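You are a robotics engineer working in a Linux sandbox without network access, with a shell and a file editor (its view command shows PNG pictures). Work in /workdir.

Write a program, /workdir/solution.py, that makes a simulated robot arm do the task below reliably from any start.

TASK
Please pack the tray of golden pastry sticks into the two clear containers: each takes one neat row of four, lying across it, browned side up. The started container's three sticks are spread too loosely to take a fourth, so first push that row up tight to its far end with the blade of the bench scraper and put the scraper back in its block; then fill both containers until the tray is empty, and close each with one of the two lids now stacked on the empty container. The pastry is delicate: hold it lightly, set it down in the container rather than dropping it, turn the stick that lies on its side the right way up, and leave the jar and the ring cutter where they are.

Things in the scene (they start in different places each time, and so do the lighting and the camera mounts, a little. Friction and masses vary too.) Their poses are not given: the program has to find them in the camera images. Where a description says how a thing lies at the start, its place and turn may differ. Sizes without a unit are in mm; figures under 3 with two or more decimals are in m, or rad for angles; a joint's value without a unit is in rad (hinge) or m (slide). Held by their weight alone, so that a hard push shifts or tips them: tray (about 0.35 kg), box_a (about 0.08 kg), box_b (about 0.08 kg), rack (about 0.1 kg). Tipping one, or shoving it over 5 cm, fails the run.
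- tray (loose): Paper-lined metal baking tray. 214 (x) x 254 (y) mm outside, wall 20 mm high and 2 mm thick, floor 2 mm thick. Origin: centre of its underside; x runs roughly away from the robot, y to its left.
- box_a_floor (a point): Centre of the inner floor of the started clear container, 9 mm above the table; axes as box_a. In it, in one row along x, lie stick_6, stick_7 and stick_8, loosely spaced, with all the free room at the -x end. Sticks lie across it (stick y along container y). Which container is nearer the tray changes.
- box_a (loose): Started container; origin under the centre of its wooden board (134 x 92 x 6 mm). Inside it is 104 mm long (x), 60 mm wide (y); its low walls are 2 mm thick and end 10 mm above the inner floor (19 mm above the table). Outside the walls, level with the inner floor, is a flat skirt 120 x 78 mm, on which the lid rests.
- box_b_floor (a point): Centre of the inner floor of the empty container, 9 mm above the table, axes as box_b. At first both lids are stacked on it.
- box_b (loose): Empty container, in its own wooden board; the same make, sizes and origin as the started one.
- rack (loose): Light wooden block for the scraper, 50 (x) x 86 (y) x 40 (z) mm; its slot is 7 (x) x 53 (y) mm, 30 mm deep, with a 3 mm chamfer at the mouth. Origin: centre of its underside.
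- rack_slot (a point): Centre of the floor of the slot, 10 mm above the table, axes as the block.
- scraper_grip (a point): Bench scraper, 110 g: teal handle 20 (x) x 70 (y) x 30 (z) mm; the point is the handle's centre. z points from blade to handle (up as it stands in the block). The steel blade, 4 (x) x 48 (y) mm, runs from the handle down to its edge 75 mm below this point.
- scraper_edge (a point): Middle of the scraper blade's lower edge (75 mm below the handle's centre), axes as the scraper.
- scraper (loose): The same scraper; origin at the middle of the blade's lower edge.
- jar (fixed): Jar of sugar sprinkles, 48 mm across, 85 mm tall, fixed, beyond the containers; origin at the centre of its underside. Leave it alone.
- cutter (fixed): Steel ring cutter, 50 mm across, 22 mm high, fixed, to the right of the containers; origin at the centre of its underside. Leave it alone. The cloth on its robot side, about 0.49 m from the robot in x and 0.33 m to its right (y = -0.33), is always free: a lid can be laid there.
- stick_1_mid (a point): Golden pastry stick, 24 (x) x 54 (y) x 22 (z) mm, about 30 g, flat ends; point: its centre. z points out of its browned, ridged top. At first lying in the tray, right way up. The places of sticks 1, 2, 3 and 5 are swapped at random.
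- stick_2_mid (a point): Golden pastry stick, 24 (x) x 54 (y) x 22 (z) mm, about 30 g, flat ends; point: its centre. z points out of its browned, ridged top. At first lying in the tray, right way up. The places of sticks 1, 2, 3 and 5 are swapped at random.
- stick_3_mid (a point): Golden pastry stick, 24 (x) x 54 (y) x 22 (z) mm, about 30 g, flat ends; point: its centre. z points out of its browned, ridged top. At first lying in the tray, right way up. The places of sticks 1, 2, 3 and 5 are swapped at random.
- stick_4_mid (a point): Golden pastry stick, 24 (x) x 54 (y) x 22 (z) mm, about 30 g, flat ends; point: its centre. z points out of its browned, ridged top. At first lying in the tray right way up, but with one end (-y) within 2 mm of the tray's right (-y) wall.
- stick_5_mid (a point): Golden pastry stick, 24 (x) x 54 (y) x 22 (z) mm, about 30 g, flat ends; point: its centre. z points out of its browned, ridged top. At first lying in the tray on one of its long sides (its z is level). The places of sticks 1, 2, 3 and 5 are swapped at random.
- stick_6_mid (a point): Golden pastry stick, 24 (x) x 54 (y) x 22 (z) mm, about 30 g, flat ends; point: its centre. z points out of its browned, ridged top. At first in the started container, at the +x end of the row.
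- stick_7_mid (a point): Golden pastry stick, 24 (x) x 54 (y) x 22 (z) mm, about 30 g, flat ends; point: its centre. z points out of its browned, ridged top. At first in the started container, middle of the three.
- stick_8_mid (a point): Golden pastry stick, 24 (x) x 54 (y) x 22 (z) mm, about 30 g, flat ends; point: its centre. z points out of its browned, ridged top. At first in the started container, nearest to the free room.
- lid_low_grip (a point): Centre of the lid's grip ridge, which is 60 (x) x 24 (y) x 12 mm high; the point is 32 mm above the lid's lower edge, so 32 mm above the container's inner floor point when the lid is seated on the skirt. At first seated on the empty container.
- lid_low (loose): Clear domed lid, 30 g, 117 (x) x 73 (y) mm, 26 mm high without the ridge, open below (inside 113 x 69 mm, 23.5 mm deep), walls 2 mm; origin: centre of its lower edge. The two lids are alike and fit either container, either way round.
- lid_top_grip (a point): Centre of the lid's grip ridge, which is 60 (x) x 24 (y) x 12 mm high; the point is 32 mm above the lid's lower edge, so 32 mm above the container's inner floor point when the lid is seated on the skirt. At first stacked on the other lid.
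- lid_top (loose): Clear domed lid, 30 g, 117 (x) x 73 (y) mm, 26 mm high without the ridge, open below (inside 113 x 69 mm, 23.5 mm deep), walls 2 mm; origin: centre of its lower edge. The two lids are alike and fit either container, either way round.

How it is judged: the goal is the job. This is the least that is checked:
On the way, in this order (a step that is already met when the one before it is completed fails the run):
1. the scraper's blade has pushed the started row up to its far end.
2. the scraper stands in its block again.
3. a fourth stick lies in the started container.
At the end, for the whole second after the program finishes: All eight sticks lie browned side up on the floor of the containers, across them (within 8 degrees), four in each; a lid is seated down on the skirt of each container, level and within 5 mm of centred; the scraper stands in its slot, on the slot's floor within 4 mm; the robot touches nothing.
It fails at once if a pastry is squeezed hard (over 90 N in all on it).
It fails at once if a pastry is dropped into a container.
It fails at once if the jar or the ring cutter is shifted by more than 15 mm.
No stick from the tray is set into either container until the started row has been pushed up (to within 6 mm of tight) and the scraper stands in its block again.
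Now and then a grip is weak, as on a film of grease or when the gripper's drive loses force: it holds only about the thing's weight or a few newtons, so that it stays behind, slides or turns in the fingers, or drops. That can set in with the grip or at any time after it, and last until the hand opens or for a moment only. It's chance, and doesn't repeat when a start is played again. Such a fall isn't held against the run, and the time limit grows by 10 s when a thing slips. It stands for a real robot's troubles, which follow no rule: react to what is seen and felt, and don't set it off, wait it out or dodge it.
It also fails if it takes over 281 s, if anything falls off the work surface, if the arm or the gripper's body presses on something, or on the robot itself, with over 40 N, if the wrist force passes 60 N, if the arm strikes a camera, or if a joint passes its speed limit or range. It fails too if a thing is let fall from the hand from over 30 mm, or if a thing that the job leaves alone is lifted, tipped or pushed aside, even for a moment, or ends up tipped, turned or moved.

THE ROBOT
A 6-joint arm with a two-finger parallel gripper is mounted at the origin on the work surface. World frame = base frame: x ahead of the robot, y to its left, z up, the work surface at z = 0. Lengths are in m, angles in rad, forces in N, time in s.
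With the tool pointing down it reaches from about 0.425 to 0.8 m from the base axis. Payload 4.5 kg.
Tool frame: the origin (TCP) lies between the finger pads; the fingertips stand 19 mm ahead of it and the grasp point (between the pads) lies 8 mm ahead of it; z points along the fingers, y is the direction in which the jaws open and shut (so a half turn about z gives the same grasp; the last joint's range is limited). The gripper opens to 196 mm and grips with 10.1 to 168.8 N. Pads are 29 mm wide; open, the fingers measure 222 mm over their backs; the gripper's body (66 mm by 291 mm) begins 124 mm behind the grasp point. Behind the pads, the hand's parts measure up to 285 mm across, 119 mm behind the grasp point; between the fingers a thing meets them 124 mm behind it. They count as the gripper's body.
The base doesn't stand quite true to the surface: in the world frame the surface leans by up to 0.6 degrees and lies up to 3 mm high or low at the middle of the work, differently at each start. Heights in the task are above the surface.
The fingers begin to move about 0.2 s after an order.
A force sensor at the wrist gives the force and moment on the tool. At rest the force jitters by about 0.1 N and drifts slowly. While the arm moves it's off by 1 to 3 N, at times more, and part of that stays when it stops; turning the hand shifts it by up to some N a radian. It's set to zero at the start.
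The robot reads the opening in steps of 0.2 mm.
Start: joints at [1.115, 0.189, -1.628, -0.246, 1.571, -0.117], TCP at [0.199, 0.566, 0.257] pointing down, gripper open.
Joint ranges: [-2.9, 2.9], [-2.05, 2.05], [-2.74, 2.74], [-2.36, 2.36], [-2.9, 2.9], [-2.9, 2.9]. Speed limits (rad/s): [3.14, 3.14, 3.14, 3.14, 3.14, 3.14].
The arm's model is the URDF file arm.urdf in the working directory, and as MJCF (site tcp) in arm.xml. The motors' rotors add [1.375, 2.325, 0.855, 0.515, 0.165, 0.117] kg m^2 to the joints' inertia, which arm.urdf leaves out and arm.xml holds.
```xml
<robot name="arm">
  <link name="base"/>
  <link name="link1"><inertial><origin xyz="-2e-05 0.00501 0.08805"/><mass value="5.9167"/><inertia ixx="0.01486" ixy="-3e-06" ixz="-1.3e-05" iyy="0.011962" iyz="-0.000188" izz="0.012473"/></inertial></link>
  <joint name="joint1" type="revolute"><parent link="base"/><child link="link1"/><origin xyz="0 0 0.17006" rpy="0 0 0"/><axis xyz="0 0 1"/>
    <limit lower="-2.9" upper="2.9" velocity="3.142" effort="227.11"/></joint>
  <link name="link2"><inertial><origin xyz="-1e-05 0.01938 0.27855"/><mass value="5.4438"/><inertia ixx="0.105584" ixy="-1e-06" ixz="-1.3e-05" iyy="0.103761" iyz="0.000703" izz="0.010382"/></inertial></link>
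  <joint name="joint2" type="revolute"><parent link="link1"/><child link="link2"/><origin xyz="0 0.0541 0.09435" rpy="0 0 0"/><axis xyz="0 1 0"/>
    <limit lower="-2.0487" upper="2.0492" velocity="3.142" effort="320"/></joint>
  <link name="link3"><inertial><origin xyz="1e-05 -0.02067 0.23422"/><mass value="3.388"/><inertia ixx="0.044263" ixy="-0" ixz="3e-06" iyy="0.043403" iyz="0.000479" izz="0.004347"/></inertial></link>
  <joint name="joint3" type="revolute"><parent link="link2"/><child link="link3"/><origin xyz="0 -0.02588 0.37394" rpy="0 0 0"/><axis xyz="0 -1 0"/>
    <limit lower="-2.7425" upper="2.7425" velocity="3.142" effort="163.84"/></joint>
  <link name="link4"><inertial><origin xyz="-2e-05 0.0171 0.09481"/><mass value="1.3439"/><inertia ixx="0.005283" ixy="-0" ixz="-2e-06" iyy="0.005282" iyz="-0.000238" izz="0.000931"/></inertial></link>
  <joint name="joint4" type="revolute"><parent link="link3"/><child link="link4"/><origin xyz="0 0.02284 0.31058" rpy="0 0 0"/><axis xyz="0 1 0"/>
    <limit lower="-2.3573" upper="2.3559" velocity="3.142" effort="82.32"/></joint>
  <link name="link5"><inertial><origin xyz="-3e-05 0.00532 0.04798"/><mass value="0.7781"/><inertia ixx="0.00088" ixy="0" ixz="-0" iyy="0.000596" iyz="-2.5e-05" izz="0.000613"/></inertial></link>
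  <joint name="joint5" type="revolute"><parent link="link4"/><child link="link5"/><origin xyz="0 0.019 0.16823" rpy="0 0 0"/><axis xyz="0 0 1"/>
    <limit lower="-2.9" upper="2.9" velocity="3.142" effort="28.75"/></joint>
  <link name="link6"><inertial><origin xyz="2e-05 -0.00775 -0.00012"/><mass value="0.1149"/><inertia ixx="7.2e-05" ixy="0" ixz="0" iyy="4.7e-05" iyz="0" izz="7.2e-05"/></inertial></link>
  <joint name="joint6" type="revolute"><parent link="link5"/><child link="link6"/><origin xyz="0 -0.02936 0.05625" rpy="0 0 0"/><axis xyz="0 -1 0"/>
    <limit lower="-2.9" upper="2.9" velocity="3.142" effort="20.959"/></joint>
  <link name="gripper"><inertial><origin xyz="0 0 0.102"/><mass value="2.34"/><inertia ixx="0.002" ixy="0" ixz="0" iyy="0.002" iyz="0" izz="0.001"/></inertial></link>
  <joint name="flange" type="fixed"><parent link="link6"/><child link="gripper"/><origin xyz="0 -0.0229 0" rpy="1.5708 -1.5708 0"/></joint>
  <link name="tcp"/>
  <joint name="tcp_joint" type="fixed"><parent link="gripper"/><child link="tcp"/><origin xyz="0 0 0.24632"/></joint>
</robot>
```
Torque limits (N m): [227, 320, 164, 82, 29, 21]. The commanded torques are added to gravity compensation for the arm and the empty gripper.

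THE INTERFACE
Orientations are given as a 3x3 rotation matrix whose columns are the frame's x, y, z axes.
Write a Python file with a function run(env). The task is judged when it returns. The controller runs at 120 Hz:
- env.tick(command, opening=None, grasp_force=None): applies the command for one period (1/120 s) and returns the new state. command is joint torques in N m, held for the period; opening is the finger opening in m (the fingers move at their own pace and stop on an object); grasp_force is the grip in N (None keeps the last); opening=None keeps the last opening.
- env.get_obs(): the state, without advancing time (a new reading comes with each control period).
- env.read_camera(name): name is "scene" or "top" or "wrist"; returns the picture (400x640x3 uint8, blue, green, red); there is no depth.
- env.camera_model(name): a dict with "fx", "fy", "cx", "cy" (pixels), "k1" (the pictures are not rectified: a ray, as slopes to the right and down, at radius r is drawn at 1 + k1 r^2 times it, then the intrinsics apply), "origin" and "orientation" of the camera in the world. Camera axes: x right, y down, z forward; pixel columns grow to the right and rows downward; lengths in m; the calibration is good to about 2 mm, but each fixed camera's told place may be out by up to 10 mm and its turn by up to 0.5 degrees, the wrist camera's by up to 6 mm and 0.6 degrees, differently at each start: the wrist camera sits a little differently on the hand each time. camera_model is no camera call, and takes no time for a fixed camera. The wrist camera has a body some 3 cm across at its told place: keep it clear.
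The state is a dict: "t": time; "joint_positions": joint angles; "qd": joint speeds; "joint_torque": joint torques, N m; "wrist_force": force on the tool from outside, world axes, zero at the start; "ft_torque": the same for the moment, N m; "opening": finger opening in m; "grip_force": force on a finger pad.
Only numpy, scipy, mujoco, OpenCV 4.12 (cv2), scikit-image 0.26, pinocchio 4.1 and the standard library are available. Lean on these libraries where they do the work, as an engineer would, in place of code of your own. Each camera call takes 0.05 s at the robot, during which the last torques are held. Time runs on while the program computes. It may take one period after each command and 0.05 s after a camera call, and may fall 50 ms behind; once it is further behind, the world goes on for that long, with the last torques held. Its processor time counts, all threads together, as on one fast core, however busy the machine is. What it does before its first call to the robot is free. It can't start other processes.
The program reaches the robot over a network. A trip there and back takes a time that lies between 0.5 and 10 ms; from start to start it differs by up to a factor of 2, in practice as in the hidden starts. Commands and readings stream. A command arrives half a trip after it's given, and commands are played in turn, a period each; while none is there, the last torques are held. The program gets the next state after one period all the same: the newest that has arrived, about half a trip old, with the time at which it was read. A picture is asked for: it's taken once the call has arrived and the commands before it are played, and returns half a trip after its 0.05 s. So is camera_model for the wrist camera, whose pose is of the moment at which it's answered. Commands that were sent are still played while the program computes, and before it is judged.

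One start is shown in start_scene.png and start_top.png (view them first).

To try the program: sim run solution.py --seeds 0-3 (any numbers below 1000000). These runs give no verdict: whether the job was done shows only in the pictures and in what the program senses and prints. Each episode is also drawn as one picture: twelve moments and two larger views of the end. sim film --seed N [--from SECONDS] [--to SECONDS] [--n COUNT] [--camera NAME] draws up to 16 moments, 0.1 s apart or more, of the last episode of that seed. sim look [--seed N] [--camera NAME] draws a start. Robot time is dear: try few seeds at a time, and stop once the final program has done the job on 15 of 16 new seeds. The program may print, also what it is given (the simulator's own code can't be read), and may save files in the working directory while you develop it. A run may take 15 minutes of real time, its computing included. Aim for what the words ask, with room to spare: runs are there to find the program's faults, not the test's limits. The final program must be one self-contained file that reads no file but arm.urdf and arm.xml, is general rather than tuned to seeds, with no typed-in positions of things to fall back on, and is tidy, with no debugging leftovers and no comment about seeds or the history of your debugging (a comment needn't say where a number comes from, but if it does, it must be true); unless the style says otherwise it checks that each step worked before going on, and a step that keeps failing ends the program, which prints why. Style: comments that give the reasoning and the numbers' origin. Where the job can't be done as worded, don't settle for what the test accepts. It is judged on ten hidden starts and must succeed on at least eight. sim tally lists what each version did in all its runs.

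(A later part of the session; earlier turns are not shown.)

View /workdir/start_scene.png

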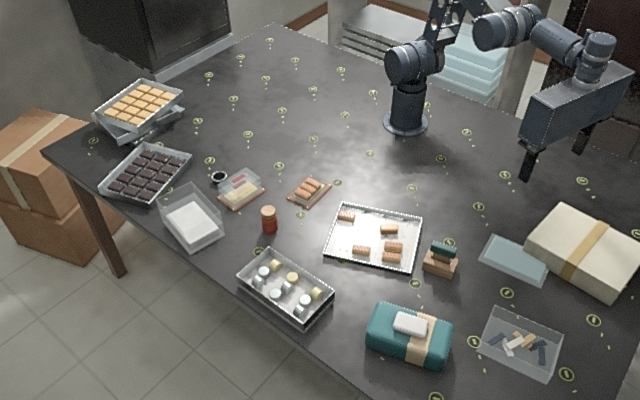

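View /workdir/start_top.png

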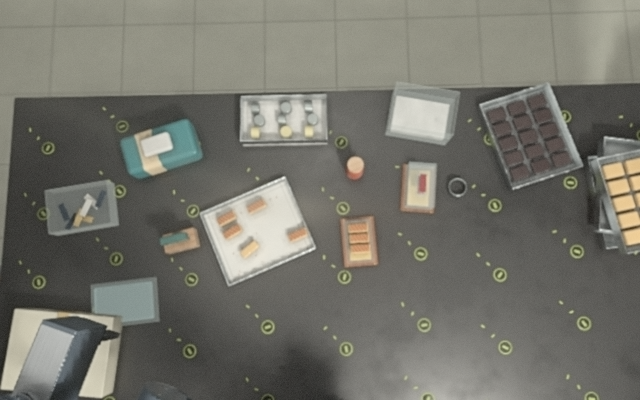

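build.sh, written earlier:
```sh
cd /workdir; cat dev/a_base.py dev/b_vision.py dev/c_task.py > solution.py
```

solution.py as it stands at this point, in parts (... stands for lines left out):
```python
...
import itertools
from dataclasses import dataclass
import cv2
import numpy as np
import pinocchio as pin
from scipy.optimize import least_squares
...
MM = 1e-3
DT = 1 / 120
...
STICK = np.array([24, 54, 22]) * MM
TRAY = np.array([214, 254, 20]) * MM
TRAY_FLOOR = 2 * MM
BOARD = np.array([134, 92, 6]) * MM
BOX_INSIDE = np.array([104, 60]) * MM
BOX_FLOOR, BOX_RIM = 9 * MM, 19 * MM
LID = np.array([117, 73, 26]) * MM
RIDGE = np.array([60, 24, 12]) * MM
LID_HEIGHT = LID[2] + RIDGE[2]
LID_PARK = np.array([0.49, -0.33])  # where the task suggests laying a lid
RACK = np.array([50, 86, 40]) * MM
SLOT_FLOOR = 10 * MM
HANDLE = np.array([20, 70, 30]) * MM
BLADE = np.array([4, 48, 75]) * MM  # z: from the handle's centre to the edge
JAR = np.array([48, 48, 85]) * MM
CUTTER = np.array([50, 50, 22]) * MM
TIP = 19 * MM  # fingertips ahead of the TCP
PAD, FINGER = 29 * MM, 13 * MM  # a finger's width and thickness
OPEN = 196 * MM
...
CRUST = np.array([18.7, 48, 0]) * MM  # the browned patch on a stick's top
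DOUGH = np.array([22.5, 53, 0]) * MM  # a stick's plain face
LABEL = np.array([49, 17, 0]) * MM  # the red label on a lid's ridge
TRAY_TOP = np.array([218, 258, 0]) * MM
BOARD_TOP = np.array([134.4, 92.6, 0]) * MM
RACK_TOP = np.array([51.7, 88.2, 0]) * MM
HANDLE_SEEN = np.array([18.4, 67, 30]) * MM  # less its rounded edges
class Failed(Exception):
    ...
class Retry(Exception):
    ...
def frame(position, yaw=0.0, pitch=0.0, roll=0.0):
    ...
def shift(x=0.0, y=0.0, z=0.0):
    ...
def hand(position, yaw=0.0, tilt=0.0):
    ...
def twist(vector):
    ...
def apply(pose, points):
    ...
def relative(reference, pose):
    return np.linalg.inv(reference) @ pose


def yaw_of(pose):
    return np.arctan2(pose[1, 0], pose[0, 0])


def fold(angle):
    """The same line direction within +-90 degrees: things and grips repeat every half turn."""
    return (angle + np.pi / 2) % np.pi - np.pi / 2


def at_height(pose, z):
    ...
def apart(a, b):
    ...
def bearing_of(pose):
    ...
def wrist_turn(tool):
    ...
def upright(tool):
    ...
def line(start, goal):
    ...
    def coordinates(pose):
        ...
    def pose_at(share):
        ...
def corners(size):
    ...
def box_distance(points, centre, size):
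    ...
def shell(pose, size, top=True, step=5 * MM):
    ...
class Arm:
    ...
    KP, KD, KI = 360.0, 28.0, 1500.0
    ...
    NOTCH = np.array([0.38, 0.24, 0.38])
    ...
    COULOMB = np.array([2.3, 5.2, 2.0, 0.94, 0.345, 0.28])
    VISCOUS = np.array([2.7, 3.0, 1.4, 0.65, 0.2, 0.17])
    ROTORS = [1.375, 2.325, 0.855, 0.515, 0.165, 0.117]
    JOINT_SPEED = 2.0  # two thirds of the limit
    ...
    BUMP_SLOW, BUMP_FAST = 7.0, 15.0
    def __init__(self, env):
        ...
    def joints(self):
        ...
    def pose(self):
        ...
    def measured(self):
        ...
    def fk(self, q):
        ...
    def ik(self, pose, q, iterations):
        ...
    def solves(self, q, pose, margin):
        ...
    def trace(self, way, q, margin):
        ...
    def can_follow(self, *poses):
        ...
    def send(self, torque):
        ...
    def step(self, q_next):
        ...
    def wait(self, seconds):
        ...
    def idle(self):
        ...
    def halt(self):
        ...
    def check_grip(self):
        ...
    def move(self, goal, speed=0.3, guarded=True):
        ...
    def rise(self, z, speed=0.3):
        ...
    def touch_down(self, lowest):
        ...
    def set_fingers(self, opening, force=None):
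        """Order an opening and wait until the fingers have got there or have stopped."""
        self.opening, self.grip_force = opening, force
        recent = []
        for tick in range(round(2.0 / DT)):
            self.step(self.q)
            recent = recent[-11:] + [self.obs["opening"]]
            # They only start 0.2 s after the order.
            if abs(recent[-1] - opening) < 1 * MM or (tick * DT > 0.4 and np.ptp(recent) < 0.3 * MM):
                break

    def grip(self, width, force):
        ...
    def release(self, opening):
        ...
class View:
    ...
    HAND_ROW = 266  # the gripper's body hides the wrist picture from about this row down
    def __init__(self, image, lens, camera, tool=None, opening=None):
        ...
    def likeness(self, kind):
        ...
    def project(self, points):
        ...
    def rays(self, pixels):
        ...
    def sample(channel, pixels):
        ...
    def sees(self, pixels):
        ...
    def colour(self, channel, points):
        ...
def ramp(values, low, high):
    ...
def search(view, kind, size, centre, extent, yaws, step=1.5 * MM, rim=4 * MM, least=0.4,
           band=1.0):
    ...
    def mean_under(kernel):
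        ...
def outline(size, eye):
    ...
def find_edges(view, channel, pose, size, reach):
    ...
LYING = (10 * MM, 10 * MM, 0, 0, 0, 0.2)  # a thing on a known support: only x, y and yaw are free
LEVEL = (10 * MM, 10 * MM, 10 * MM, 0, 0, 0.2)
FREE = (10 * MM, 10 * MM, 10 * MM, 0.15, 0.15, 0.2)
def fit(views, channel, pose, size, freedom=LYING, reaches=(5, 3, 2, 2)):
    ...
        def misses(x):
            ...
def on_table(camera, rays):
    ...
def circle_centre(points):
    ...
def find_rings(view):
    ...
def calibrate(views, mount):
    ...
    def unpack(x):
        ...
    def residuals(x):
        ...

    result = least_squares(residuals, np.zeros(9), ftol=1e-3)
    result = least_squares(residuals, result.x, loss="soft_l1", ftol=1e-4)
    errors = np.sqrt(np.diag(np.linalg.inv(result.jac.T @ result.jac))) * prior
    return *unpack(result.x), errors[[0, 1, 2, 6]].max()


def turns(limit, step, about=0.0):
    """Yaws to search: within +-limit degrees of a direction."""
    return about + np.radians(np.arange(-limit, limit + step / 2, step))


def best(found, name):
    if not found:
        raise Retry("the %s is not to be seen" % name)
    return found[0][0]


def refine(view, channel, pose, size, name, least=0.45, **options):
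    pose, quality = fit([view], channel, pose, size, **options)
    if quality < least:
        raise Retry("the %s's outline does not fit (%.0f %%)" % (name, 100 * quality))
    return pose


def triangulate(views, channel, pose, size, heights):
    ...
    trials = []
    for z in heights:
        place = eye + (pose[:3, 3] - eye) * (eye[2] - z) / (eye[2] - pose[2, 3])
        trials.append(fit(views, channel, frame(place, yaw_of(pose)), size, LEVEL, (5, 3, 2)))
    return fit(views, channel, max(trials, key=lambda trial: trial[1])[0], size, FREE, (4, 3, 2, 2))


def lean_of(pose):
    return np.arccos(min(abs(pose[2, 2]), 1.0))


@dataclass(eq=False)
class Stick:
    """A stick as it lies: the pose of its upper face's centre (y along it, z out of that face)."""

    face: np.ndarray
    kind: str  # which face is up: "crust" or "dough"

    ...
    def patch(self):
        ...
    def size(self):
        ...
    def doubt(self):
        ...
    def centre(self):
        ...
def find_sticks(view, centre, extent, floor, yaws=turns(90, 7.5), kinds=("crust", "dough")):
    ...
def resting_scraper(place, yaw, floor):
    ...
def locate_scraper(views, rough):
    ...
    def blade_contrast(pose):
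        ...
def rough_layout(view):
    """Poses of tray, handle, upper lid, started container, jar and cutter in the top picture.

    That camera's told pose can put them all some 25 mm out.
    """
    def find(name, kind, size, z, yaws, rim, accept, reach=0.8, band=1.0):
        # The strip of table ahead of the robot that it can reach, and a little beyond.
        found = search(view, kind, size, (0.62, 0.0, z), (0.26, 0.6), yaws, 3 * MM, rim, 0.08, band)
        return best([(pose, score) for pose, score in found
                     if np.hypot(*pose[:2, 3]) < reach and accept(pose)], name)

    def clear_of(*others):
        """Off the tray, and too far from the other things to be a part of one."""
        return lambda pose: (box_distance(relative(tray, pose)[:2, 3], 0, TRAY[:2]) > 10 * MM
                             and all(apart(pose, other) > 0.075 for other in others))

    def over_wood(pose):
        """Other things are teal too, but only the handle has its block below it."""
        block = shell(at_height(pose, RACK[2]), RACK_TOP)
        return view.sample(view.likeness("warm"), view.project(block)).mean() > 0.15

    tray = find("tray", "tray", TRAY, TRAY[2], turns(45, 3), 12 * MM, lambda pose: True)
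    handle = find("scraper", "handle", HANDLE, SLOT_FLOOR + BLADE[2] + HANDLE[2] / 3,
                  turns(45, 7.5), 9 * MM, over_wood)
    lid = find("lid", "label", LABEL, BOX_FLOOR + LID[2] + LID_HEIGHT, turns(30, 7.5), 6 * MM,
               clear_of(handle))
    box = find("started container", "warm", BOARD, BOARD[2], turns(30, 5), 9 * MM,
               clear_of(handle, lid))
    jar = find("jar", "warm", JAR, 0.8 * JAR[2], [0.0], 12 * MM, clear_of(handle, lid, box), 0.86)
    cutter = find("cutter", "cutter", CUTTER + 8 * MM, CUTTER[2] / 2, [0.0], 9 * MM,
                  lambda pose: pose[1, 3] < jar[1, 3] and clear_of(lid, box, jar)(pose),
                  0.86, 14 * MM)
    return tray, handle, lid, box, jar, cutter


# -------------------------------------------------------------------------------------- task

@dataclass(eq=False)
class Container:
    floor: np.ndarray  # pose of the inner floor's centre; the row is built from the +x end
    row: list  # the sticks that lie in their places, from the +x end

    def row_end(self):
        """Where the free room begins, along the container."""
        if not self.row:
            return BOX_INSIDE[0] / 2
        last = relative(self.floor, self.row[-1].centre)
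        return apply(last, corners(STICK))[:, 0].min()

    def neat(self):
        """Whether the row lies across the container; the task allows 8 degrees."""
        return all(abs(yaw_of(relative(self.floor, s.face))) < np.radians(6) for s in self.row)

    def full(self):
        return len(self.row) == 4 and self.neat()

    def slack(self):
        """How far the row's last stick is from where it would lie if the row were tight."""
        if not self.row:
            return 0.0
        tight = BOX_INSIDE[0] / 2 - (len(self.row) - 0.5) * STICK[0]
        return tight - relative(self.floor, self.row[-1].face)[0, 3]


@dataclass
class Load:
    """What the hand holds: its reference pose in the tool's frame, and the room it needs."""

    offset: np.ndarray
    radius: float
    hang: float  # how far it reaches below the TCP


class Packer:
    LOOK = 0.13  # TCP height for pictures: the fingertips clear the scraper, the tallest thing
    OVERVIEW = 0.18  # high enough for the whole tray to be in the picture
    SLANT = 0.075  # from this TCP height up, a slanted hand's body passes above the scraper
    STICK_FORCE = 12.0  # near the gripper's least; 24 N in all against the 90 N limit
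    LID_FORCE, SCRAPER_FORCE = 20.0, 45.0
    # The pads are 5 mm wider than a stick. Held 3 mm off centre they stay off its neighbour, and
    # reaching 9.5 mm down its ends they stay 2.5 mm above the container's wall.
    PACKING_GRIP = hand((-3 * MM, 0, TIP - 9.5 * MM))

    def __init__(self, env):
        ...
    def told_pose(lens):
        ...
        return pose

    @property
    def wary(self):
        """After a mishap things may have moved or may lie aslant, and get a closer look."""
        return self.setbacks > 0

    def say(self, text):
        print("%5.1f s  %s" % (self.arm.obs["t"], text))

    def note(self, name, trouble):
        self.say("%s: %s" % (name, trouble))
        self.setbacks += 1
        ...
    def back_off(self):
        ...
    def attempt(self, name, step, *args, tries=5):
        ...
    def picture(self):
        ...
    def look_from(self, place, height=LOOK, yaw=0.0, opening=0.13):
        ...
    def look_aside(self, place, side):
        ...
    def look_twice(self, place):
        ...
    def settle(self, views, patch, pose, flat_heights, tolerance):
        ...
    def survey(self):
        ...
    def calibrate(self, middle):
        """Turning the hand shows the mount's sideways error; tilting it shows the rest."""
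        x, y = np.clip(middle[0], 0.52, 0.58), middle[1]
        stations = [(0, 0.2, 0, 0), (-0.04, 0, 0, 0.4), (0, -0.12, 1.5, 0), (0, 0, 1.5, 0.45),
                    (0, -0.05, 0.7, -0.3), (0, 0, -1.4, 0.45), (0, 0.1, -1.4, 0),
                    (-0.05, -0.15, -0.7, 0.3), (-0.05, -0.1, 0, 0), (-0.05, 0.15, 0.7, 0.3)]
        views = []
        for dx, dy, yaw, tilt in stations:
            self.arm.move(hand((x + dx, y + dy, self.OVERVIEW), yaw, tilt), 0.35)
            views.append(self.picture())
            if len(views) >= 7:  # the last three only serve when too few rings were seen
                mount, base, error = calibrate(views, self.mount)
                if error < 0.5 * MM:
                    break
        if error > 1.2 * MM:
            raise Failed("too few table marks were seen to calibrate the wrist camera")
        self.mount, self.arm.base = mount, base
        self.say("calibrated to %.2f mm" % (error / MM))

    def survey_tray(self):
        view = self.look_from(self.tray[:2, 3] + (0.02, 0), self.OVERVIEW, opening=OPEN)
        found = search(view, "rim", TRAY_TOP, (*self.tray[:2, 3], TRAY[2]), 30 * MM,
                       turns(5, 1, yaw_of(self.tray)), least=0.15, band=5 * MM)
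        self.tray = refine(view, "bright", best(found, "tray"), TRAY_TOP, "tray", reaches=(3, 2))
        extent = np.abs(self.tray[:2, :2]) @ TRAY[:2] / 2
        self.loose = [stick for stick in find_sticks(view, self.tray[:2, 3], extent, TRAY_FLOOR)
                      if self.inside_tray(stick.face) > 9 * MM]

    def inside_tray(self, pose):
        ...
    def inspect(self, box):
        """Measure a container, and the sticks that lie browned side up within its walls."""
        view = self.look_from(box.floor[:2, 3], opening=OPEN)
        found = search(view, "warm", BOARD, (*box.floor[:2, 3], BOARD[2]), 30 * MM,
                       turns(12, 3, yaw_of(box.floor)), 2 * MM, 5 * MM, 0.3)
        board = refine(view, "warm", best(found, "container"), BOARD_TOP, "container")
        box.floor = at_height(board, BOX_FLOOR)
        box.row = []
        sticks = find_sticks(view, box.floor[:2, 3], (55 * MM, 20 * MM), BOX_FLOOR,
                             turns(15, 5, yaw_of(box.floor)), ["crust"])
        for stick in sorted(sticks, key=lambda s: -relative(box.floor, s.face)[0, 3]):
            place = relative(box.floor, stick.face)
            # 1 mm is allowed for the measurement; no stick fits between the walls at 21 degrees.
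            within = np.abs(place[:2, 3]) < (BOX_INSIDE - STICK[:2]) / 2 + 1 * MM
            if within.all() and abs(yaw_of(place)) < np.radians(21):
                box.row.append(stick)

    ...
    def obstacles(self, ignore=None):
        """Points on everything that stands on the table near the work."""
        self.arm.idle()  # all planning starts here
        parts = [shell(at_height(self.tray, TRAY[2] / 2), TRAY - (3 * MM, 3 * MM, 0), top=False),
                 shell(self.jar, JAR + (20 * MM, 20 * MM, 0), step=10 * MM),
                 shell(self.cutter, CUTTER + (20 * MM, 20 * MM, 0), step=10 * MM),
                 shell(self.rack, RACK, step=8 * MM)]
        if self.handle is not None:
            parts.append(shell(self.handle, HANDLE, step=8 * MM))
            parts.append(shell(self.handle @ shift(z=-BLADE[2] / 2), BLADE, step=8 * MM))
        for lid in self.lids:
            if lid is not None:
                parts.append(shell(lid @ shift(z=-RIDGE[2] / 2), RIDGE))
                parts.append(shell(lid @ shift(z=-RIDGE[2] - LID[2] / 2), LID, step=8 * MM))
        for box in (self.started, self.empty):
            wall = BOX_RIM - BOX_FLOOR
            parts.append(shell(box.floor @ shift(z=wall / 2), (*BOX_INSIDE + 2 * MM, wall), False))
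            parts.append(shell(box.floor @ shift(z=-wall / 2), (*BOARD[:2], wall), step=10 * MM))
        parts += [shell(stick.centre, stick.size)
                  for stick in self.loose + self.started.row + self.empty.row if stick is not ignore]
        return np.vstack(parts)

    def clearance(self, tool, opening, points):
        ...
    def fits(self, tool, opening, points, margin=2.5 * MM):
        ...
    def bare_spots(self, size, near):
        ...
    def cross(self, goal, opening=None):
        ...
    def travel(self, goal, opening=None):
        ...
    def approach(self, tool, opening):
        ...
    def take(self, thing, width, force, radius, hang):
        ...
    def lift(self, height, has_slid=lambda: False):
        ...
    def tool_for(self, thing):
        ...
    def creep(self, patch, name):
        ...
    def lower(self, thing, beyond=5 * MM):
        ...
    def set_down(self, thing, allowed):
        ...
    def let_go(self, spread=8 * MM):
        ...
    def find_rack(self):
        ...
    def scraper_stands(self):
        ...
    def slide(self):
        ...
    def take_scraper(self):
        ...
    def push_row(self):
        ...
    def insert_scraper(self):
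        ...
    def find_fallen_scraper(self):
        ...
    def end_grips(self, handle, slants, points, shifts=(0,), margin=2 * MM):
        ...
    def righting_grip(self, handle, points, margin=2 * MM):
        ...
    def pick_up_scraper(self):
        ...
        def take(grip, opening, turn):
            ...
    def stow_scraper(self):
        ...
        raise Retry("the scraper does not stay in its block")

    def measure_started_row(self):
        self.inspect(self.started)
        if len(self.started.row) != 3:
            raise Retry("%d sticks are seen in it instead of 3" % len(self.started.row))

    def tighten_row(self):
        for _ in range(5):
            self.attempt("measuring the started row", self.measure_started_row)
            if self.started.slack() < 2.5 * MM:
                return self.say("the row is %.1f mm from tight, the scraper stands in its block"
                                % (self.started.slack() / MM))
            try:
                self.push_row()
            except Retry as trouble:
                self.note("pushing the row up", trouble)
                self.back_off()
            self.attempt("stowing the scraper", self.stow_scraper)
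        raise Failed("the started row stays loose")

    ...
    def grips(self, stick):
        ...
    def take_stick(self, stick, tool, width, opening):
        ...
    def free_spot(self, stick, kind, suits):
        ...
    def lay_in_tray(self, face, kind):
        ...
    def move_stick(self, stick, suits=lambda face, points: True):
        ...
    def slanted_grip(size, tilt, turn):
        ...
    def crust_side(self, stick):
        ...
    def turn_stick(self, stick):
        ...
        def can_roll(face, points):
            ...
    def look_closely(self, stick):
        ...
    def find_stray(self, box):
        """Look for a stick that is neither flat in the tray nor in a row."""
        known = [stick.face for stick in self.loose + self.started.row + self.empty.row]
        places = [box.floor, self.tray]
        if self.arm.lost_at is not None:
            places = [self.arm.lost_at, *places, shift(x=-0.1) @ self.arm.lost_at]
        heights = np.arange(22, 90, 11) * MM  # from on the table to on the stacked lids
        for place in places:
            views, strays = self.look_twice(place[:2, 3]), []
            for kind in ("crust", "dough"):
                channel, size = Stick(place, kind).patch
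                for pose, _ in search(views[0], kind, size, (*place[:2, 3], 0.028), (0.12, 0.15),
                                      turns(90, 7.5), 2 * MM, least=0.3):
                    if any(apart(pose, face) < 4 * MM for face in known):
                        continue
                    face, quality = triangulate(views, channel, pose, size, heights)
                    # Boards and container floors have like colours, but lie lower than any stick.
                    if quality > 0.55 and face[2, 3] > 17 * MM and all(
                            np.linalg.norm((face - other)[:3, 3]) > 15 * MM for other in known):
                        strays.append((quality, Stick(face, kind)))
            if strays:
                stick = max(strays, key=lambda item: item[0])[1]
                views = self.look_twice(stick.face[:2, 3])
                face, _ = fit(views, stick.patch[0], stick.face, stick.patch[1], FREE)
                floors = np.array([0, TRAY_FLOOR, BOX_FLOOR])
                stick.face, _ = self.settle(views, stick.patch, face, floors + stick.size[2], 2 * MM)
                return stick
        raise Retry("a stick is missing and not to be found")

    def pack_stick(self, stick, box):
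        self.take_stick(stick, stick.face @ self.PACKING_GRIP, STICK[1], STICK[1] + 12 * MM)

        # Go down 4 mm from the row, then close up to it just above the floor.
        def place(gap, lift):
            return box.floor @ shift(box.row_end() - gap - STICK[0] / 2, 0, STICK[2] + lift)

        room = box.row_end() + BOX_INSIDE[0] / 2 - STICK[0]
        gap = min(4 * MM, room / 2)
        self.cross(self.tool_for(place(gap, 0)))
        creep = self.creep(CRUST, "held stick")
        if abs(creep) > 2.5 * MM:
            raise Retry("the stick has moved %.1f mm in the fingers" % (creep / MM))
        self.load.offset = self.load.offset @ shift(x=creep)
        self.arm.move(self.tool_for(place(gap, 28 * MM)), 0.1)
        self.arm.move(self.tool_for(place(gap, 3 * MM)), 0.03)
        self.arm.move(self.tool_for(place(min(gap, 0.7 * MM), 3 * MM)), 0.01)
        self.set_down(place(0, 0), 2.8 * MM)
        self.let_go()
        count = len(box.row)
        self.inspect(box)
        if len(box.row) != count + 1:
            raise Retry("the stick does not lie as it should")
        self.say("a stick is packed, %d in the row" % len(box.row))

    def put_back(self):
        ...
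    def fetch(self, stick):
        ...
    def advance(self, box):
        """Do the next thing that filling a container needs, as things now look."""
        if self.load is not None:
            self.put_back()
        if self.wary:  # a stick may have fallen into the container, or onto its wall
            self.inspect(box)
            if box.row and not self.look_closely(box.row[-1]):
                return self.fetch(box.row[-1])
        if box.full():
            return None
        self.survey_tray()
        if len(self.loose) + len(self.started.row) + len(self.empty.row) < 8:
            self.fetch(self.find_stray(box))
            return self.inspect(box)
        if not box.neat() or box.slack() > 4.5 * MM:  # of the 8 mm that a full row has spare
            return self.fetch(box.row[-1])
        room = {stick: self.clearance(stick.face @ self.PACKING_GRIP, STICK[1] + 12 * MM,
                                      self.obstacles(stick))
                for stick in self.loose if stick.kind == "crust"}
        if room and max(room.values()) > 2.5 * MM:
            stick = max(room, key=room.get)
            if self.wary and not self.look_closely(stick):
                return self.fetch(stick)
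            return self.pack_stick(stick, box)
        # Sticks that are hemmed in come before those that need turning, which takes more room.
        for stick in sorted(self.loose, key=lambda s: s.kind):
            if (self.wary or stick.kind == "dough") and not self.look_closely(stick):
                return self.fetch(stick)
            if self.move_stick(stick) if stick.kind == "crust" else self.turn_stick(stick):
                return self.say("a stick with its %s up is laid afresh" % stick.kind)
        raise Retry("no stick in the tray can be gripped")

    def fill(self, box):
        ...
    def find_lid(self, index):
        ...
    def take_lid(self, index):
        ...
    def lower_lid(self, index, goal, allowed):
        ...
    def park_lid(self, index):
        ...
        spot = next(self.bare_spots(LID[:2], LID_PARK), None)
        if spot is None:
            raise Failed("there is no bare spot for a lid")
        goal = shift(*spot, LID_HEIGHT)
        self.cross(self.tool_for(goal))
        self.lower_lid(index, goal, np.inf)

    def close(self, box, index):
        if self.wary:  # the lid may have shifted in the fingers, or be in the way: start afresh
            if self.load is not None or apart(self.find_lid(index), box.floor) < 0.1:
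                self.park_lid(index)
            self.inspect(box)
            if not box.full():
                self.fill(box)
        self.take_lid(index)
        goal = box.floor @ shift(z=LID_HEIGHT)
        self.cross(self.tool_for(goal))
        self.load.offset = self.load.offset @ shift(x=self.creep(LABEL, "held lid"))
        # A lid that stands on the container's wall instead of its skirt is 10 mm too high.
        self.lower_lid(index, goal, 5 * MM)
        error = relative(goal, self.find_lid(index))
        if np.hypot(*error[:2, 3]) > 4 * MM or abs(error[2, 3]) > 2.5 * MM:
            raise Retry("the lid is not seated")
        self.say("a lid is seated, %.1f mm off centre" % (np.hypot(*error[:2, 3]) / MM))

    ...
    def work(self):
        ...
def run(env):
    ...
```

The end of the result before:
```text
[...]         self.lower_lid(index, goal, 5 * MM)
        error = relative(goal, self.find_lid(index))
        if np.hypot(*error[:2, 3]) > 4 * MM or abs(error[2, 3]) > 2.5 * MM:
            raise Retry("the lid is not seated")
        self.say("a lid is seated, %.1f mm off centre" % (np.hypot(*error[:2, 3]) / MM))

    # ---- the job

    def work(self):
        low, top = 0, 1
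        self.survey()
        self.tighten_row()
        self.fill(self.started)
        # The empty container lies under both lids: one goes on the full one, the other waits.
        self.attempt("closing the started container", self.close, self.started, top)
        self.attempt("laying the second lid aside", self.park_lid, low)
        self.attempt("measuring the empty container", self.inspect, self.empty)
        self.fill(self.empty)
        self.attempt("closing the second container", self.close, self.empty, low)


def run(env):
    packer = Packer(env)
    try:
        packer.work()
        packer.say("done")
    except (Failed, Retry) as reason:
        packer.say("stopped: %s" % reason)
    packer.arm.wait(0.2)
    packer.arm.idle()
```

```bash
cd /workdir && awk 'length>100{print FILENAME":"FNR": "$0}' dev/a_base.py dev/b_vision.py dev/c_task.py; cat dev/ed.py; python3 - <<'E'
import re,ast,collections
s=open('solution.py').read()
t=ast.parse(s)
names=set()
for n in ast.walk(t):
    if isinstance(n,(ast.FunctionDef,ast.ClassDef)): names.add(n.name)
    if isinstance(n,ast.Name) and isinstance(n.ctx,ast.Store): names.add(n.id)
    if isinstance(n,ast.Attribute) and isinstance(n.ctx,ast.Store): names.add(n.attr)
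    if isinstance(n,ast.arg): names.add(n.arg)
for n in sorted(names):
    if len(re.findall(r'\b'+n+r'\b',s))<2: print('unused',n)
E
sim tally | tail -30
```

```text
dev/a_base.py:236:         """Joint angles at twelve steps along a way that starts at q; None if it leaves the reach."""
dev/a_base.py:278:         self.friction = np.clip(self.friction + 600 * DT * moving * (mass @ error) * (abs(v) > 0.02),
dev/a_base.py:366:             if abs(recent[-1] - opening) < 1 * MM or (tick * DT > 0.4 and np.ptp(recent) < 0.3 * MM):
dev/c_task.py:86:     lying, quality = triangulate(views, "teal", rough, HANDLE_SEEN[::-1], np.arange(10, 90, 10) * MM)
dev/c_task.py:102:     possible = [pose for pose in rolls if -3 * MM < (pose @ shift(z=-BLADE[2]))[2, 3] < pose[2, 3] + 0.04]
dev/c_task.py:371:                   for stick in self.loose + self.started.row + self.empty.row if stick is not ignore]
dev/c_task.py:404:         """Up and across to above the goal, no higher than need be, so that a slip is a short fall."""
dev/c_task.py:595:         They lean by some degrees from its top towards its +x, and are shifted by some mm along its z.
dev/c_task.py:635:                     flat = resting_scraper(spot - 30 * MM * np.array([np.cos(yaw), np.sin(yaw)]), yaw, 0)
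dev/c_task.py:636:                     if self.fits(flat @ grip, opening, points) and self.righting_grip(flat, points, 5 * MM):
dev/c_task.py:821:                 stick.face, _ = self.settle(views, stick.patch, face, floors + stick.size[2], 2 * MM)
def sub(s,a,b):
    assert s.count(a)==1,(s.count(a),a); return s.replace(a,b)
def between(s,a,b,new):
    i=s.index(a); j=s.index(b,i); return s[:i]+new+s[j:]
unused run
version 1, dev/p0.py: 1 runs, on seeds 0; peak wrist force 2 N, highest fall 0 mm, largest shift of a thing to be left alone 0 mm
version 2, dev/p1.py: 1 runs, on seeds 0; peak wrist force 3 N, highest fall 0 mm, largest shift of a thing to be left alone 0 mm
version 3, dev/wrap.py: 2 runs, on seeds 0; peak wrist force 60 N, highest fall 0 mm, largest shift of a thing to be left alone 0 mm
version 4, dev/wrap.py: 2 runs, on seeds 0; peak wrist force 66 N, highest fall 0 mm, largest shift of a thing to be left alone 0 mm
version 5, dev/wrap.py: 1 runs, on seeds 0; peak wrist force 7 N, highest fall 2 mm, largest shift of a thing to be left alone 0 mm
version 6, dev/wrap.py: 1 runs, on seeds 0; peak wrist force 10 N, highest fall 12 mm, largest shift of a thing to be left alone 132 mm
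version 7, dev/wrap.py: 2 runs, on seeds 0-1; peak wrist force 7 N, highest fall 0 mm, largest shift of a thing to be left alone 0 mm
version 8, dev/stage.py: 4 runs, on seeds 1-2; peak wrist force 28 N, highest fall 85 mm, largest shift of a thing to be left alone 0 mm
version 9, dev/stage2.py: 1 runs, on seeds 3; peak wrist force 11 N, highest fall 33 mm, largest shift of a thing to be left alone 0 mm
version 10, dev/wrap.py: 4 runs, on seeds 4-7; peak wrist force 7 N, highest fall 0 mm, largest shift of a thing to be left alone 0 mm
The program as it stands hasn't run.
```

```bash
cd /workdir && cat > dev/p_tidy.py <<'E'
import sys; sys.path.insert(0,'dev')
from ed import *
a=open('dev/a_base.py').read(); b=open('dev/b_vision.py').read(); c=open('dev/c_task.py').read()
a=sub(a,'"""Joint angles at twelve steps along a way that starts at q; None if it leaves the reach."""','"""Joint angles at twelve steps along a way that starts at q; None if out of reach."""')
a=sub(a,'''        self.friction = np.clip(self.friction + 600 * DT * moving * (mass @ error) * (abs(v) > 0.02),
                                0.4 * self.COULOMB, 1.8 * self.COULOMB)
''','''        lag = moving * (mass @ error) * (abs(v) > 0.02)  # lagging means more friction than assumed
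        self.friction = np.clip(self.friction + 600 * DT * lag,
                                0.4 * self.COULOMB, 1.8 * self.COULOMB)
''')
a=sub(a,'''            # They only start 0.2 s after the order.
            if abs(recent[-1] - opening) < 1 * MM or (tick * DT > 0.4 and np.ptp(recent) < 0.3 * MM):
''','''            stopped = tick * DT > 0.4 and np.ptp(recent) < 0.3 * MM  # they start 0.2 s late
            if stopped or abs(recent[-1] - opening) < 1 * MM:
''')
c=sub(c,'''def lean_of(pose):
    return np.arccos(min(abs(pose[2, 2]), 1.0))


''','')
a=sub(a,'''def fold(angle):''','''def lean_of(pose):
    """The angle between the pose's z axis and the vertical."""
    return np.arccos(min(abs(pose[2, 2]), 1.0))


def fold(angle):''')
c=sub(c,'''    lying, quality = triangulate(views, "teal", rough, HANDLE_SEEN[::-1], np.arange(10, 90, 10) * MM)
''','''    heights = np.arange(10, 90, 10) * MM  # from on the table to on the stacked lids
    lying, quality = triangulate(views, "teal", rough, HANDLE_SEEN[::-1], heights)
''')
c=sub(c,'''    possible = [pose for pose in rolls if -3 * MM < (pose @ shift(z=-BLADE[2]))[2, 3] < pose[2, 3] + 0.04]
''','''    possible = [pose for pose in rolls  # the edge is neither under the table nor high in the air
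                if -3 * MM < (pose @ shift(z=-BLADE[2]))[2, 3] < pose[2, 3] + 0.04]
''')
c=sub(c,'''        parts += [shell(stick.centre, stick.size)
                  for stick in self.loose + self.started.row + self.empty.row if stick is not ignore]
''','''        parts += [shell(stick.centre, stick.size) for stick in self.sticks if stick is not ignore]
''')
c=sub(c,'''    def say(self, text):''','''    @property
    def sticks(self):
        """All sticks whose places are known."""
        return self.loose + self.started.row + self.empty.row

    def say(self, text):''')
c=sub(c,'[stick.face for stick in self.loose + self.started.row + self.empty.row]','[stick.face for stick in self.sticks]')
c=sub(c,'len(self.loose) + len(self.started.row) + len(self.empty.row) < 8','len(self.sticks) < 8')
c=sub(c,'"""Up and across to above the goal, no higher than need be, so that a slip is a short fall."""','"""Up and across to above the goal; no higher than need be, so that any fall is short."""')
c=sub(c,'They lean by some degrees from its top towards its +x, and are shifted by some mm along its z.','slants: degrees from the handle\'s top towards its +x; shifts: mm along its z.')
c=sub(c,'''                    flat = resting_scraper(spot - 30 * MM * np.array([np.cos(yaw), np.sin(yaw)]), yaw, 0)
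                    if self.fits(flat @ grip, opening, points) and self.righting_grip(flat, points, 5 * MM):
''','''                    place = spot - 30 * MM * np.array([np.cos(yaw), np.sin(yaw)])
                    flat = resting_scraper(place, yaw, 0)
                    if (self.fits(flat @ grip, opening, points)
                            and self.righting_grip(flat, points, 5 * MM)):
''')
c=sub(c,'''                floors = np.array([0, TRAY_FLOOR, BOX_FLOOR])
                stick.face, _ = self.settle(views, stick.patch, face, floors + stick.size[2], 2 * MM)
''','''                flat_heights = np.array([0, TRAY_FLOOR, BOX_FLOOR]) + stick.size[2]
                stick.face, _ = self.settle(views, stick.patch, face, flat_heights, 2 * MM)
''')
c=sub(c,'''            # 1 mm is allowed for the measurement; no stick fits between the walls at 21 degrees.
            within = np.abs(place[:2, 3]) < (BOX_INSIDE - STICK[:2]) / 2 + 1 * MM
''','''            # 1.5 mm is allowed for the measurement; no stick fits between the walls at 21 degrees.
            within = np.abs(place[:2, 3]) < (BOX_INSIDE - STICK[:2]) / 2 + 1.5 * MM
''')
c=sub(c,'''        stations = [(0, 0.2, 0, 0),''','''        # Offsets in x and y, yaw and tilt: spread so that the same rings are seen from all sides.
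        stations = [(0, 0.2, 0, 0),''')
c=sub(c,'''def turns(limit''','''def turns(limit''')
c=sub(c,'''def best(found, name):
''','''def best(found, name):
    """The first pose that a search found; raises Retry if there is none."""
''')
c=sub(c,'''def refine(view, channel, pose, size, name, least=0.45, **options):
''','''def refine(view, channel, pose, size, name, least=0.45, **options):
    """The pose fitted in one view; raises Retry if too little of the outline agrees."""
''')
c=sub(c,'''class Packer:
''','''class Packer:
    """The job: what is known about the scene, and the steps that change it."""

''')
c=sub(c,'''    def survey_tray(self):
''','''    def survey_tray(self):
        """Measure the tray, by its bright rim, and the sticks that lie flat in it."""
''')
c=sub(c,'''    def tighten_row(self):
''','''    def tighten_row(self):
        """Push until the row is seen to be tight; the task allows 6 mm of slack."""
''')
c=sub(c,'''    def pack_stick(self, stick, box):
''','''    def pack_stick(self, stick, box):
        """Carry a stick by its ends to the end of the row, and check how it lies there."""
''')
c=sub(c,'''    def close(self, box, index):
''','''    def close(self, box, index):
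        """Seat a lid on a container, and check it; the task allows it to be 5 mm off centre."""
''')
c=sub(c,'''    LID_FORCE, SCRAPER_FORCE = 20.0, 45.0
''','''    LID_FORCE, SCRAPER_FORCE = 20.0, 45.0  # neither is delicate; the scraper must not swing
''')
open('dev/a_base.py','w').write(a); open('dev/b_vision.py','w').write(b); open('dev/c_task.py','w').write(c)
E
python3 dev/p_tidy.py && sh dev/build.sh && awk 'length>100{print FILENAME":"FNR": "$0}' solution.py; python3 -c "import ast;ast.parse(open('solution.py').read())" && sim run solution.py --seeds 100-103
```

```text
seed 100: ran (168.12 s, 3.17 s of it while the program computed)
  peaks (forces smoothed over 0.04 s; joint_speed as a share of its limit): {'wrist_N': 6.5, 'joint_speed': 0.64}
  printed:
     11.5 s  calibrated to 0.24 mm
     37.6 s  the row is 0.0 mm from tight, the scraper stands in its block
     41.5 s  filling: it slipped out of the fingers
     56.6 s  a stick is packed, 4 in the row
     68.7 s  a lid is seated, 0.7 mm off centre
     90.6 s  a stick is packed, 1 in the row
    102.0 s  a stick is packed, 2 in the row
    110.5 s  a stick with its crust up is laid afresh
    121.5 s  a stick is packed, 3 in the row
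    131.2 s  a stick with its dough up is laid afresh
    143.8 s  a stick with its dough up is laid afresh
    155.5 s  a stick is packed, 4 in the row
    166.6 s  a lid is seated, 0.1 mm off centre
    166.6 s  done
seed 101: ran (153.05 s, 2.77 s of it while the program computed)
  peaks (forces smoothed over 0.04 s; joint_speed as a share of its limit): {'wrist_N': 6.7, 'joint_speed': 0.64}
  printed:
     11.5 s  calibrated to 0.24 mm
     39.3 s  the row is 0.1 mm from tight, the scraper stands in its block
     49.7 s  a stick is packed, 4 in the row
     61.1 s  a lid is seated, 0.4 mm off centre
     83.7 s  a stick is packed, 1 in the row
     94.8 s  a stick is packed, 2 in the row
    103.2 s  a stick with its crust up is laid afresh
    114.6 s  a stick is packed, 3 in the row
    127.8 s  a stick with its dough up is laid afresh
    139.1 s  a stick is packed, 4 in the row
    151.5 s  a lid is seated, 0.4 mm off centre
    151.5 s  done
seed 102: ran (169.78 s, 3.14 s of it while the program computed)
  peaks (forces smoothed over 0.04 s; joint_speed as a share of its limit): {'wrist_N': 6.67, 'joint_speed': 0.64}
  printed:
     11.6 s  calibrated to 0.27 mm
     37.9 s  the row is 0.1 mm from tight, the scraper stands in its block
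     47.6 s  a stick is packed, 4 in the row
     58.9 s  a lid is seated, 0.1 mm off centre
     80.6 s  a stick is packed, 1 in the row
     91.9 s  a stick is packed, 2 in the row
     98.3 s  filling: the grip is weak
    112.1 s  a stick with its crust up is laid afresh
    122.6 s  a stick is packed, 3 in the row
    132.4 s  a stick with its dough up is laid afresh
    145.4 s  a stick with its dough up is laid afresh
    156.6 s  a stick is packed, 4 in the row
    168.3 s  a lid is seated, 0.3 mm off centre
    168.3 s  done
seed 103: ran (177.77 s, 3.27 s of it while the program computed)
  peaks (forces smoothed over 0.04 s; joint_speed as a share of its limit): {'wrist_N': 6.73, 'joint_speed': 0.64}
  printed:
     11.5 s  calibrated to 0.21 mm
     38.9 s  the row is 0.0 mm from tight, the scraper stands in its block
     49.2 s  a stick is packed, 4 in the row
     60.2 s  a lid is seated, 0.3 mm off centre
     81.2 s  a stick is packed, 1 in the row
     89.6 s  filling: the hand bumped into something
    110.8 s  a stick is packed, 2 in the row
    119.7 s  a stick with its crust up is laid afresh
    130.9 s  a stick is packed, 3 in the row
    140.5 s  a stick with its dough up is laid afresh
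    153.3 s  a stick with its dough up is laid afresh
    165.4 s  a stick is packed, 4 in the row
    176.2 s  a lid is seated, 0.5 mm off centre
    176.2 s  done
seed 100 drawn, picture: /workdir/pics/film_23_100.png
seed 101 drawn, picture: /workdir/pics/film_23_101.png
seed 102 drawn, picture: /workdir/pics/film_23_102.png
seed 103 drawn, picture: /workdir/pics/film_23_103.png
4 run
```

View /workdir/pics/film_23_103.png

```bash
cd /workdir && sim tally | tail -2; sim film --seed 103 --from 86 --to 92 --n 12; sim film --help
```

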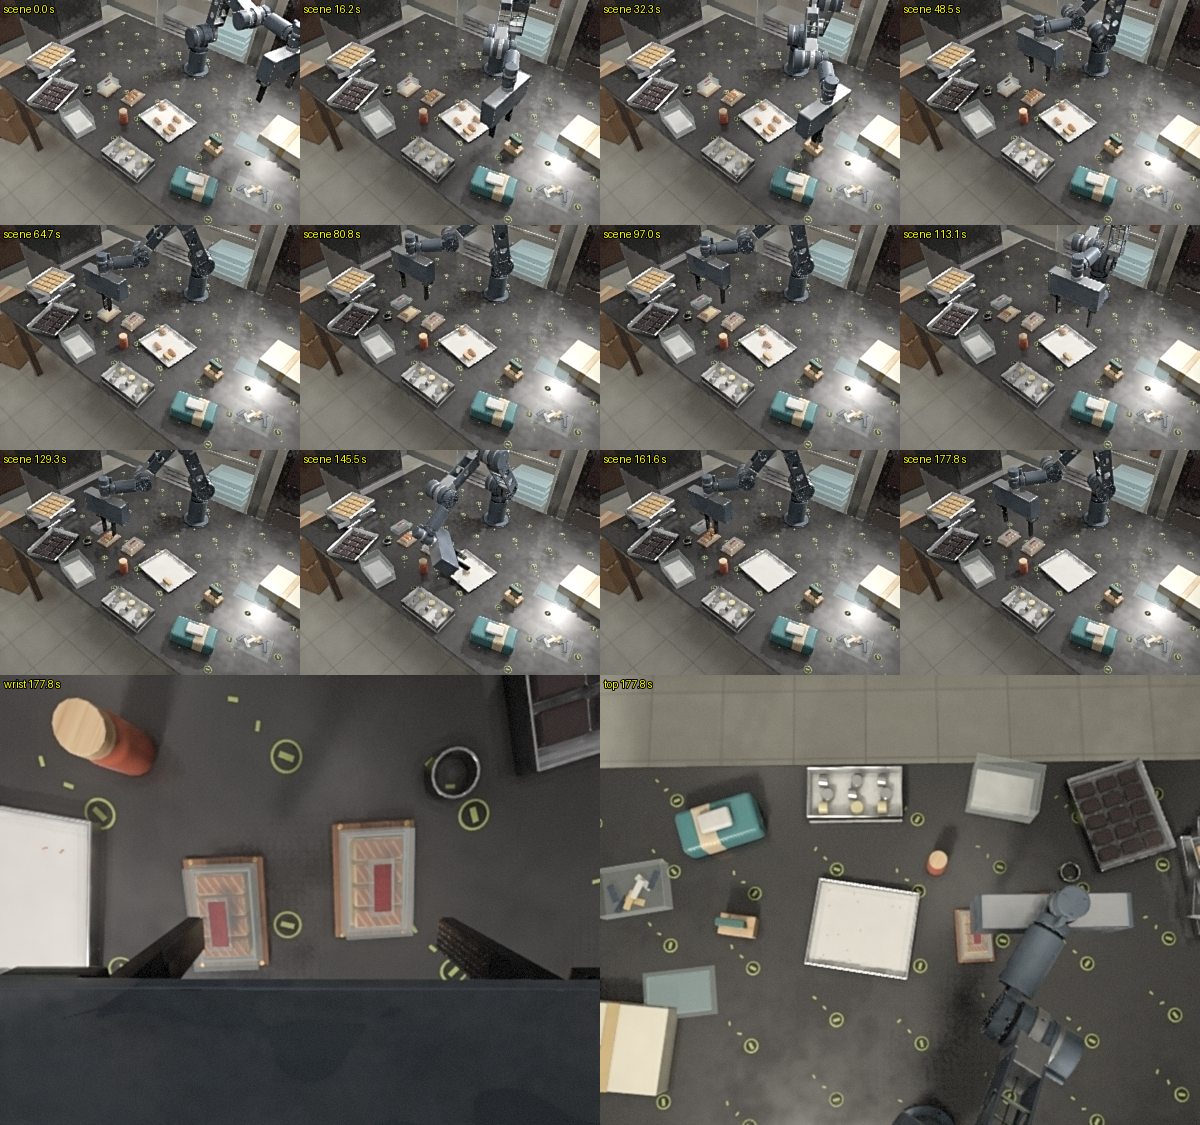

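```text
version 10, dev/wrap.py: 4 runs, on seeds 4-7; peak wrist force 7 N, highest fall 0 mm, largest shift of a thing to be left alone 0 mm
version 11, solution.py as it stands: 4 runs, on seeds 100-103; peak wrist force 7 N, highest fall 0 mm, largest shift of a thing to be left alone 0 mm
picture: /workdir/pics/part_4_103.png
usage: sim film [-h] [--seed SEED] [--from START] [--to STOP] [--n N]
                [--camera CAMERA]

options:
  -h, --help       show this help message and exit
  --seed SEED
  --from START
  --to STOP
  --n N
  --camera CAMERA
```

View /workdir/pics/part_4_103.png

```bash
cd /workdir && sim film --seed 103 --from 88.4 --to 90.0 --n 12 --camera wrist
```

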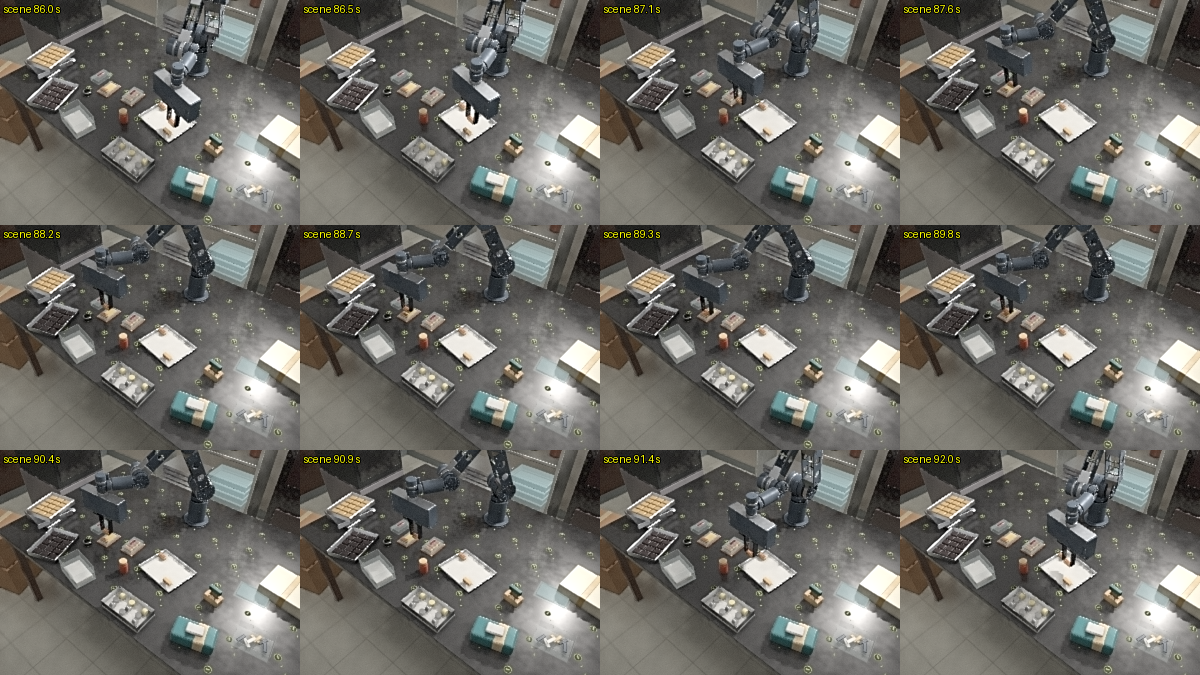

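```text
picture: /workdir/pics/part_5_103.png
```

View /workdir/pics/part_5_103.png

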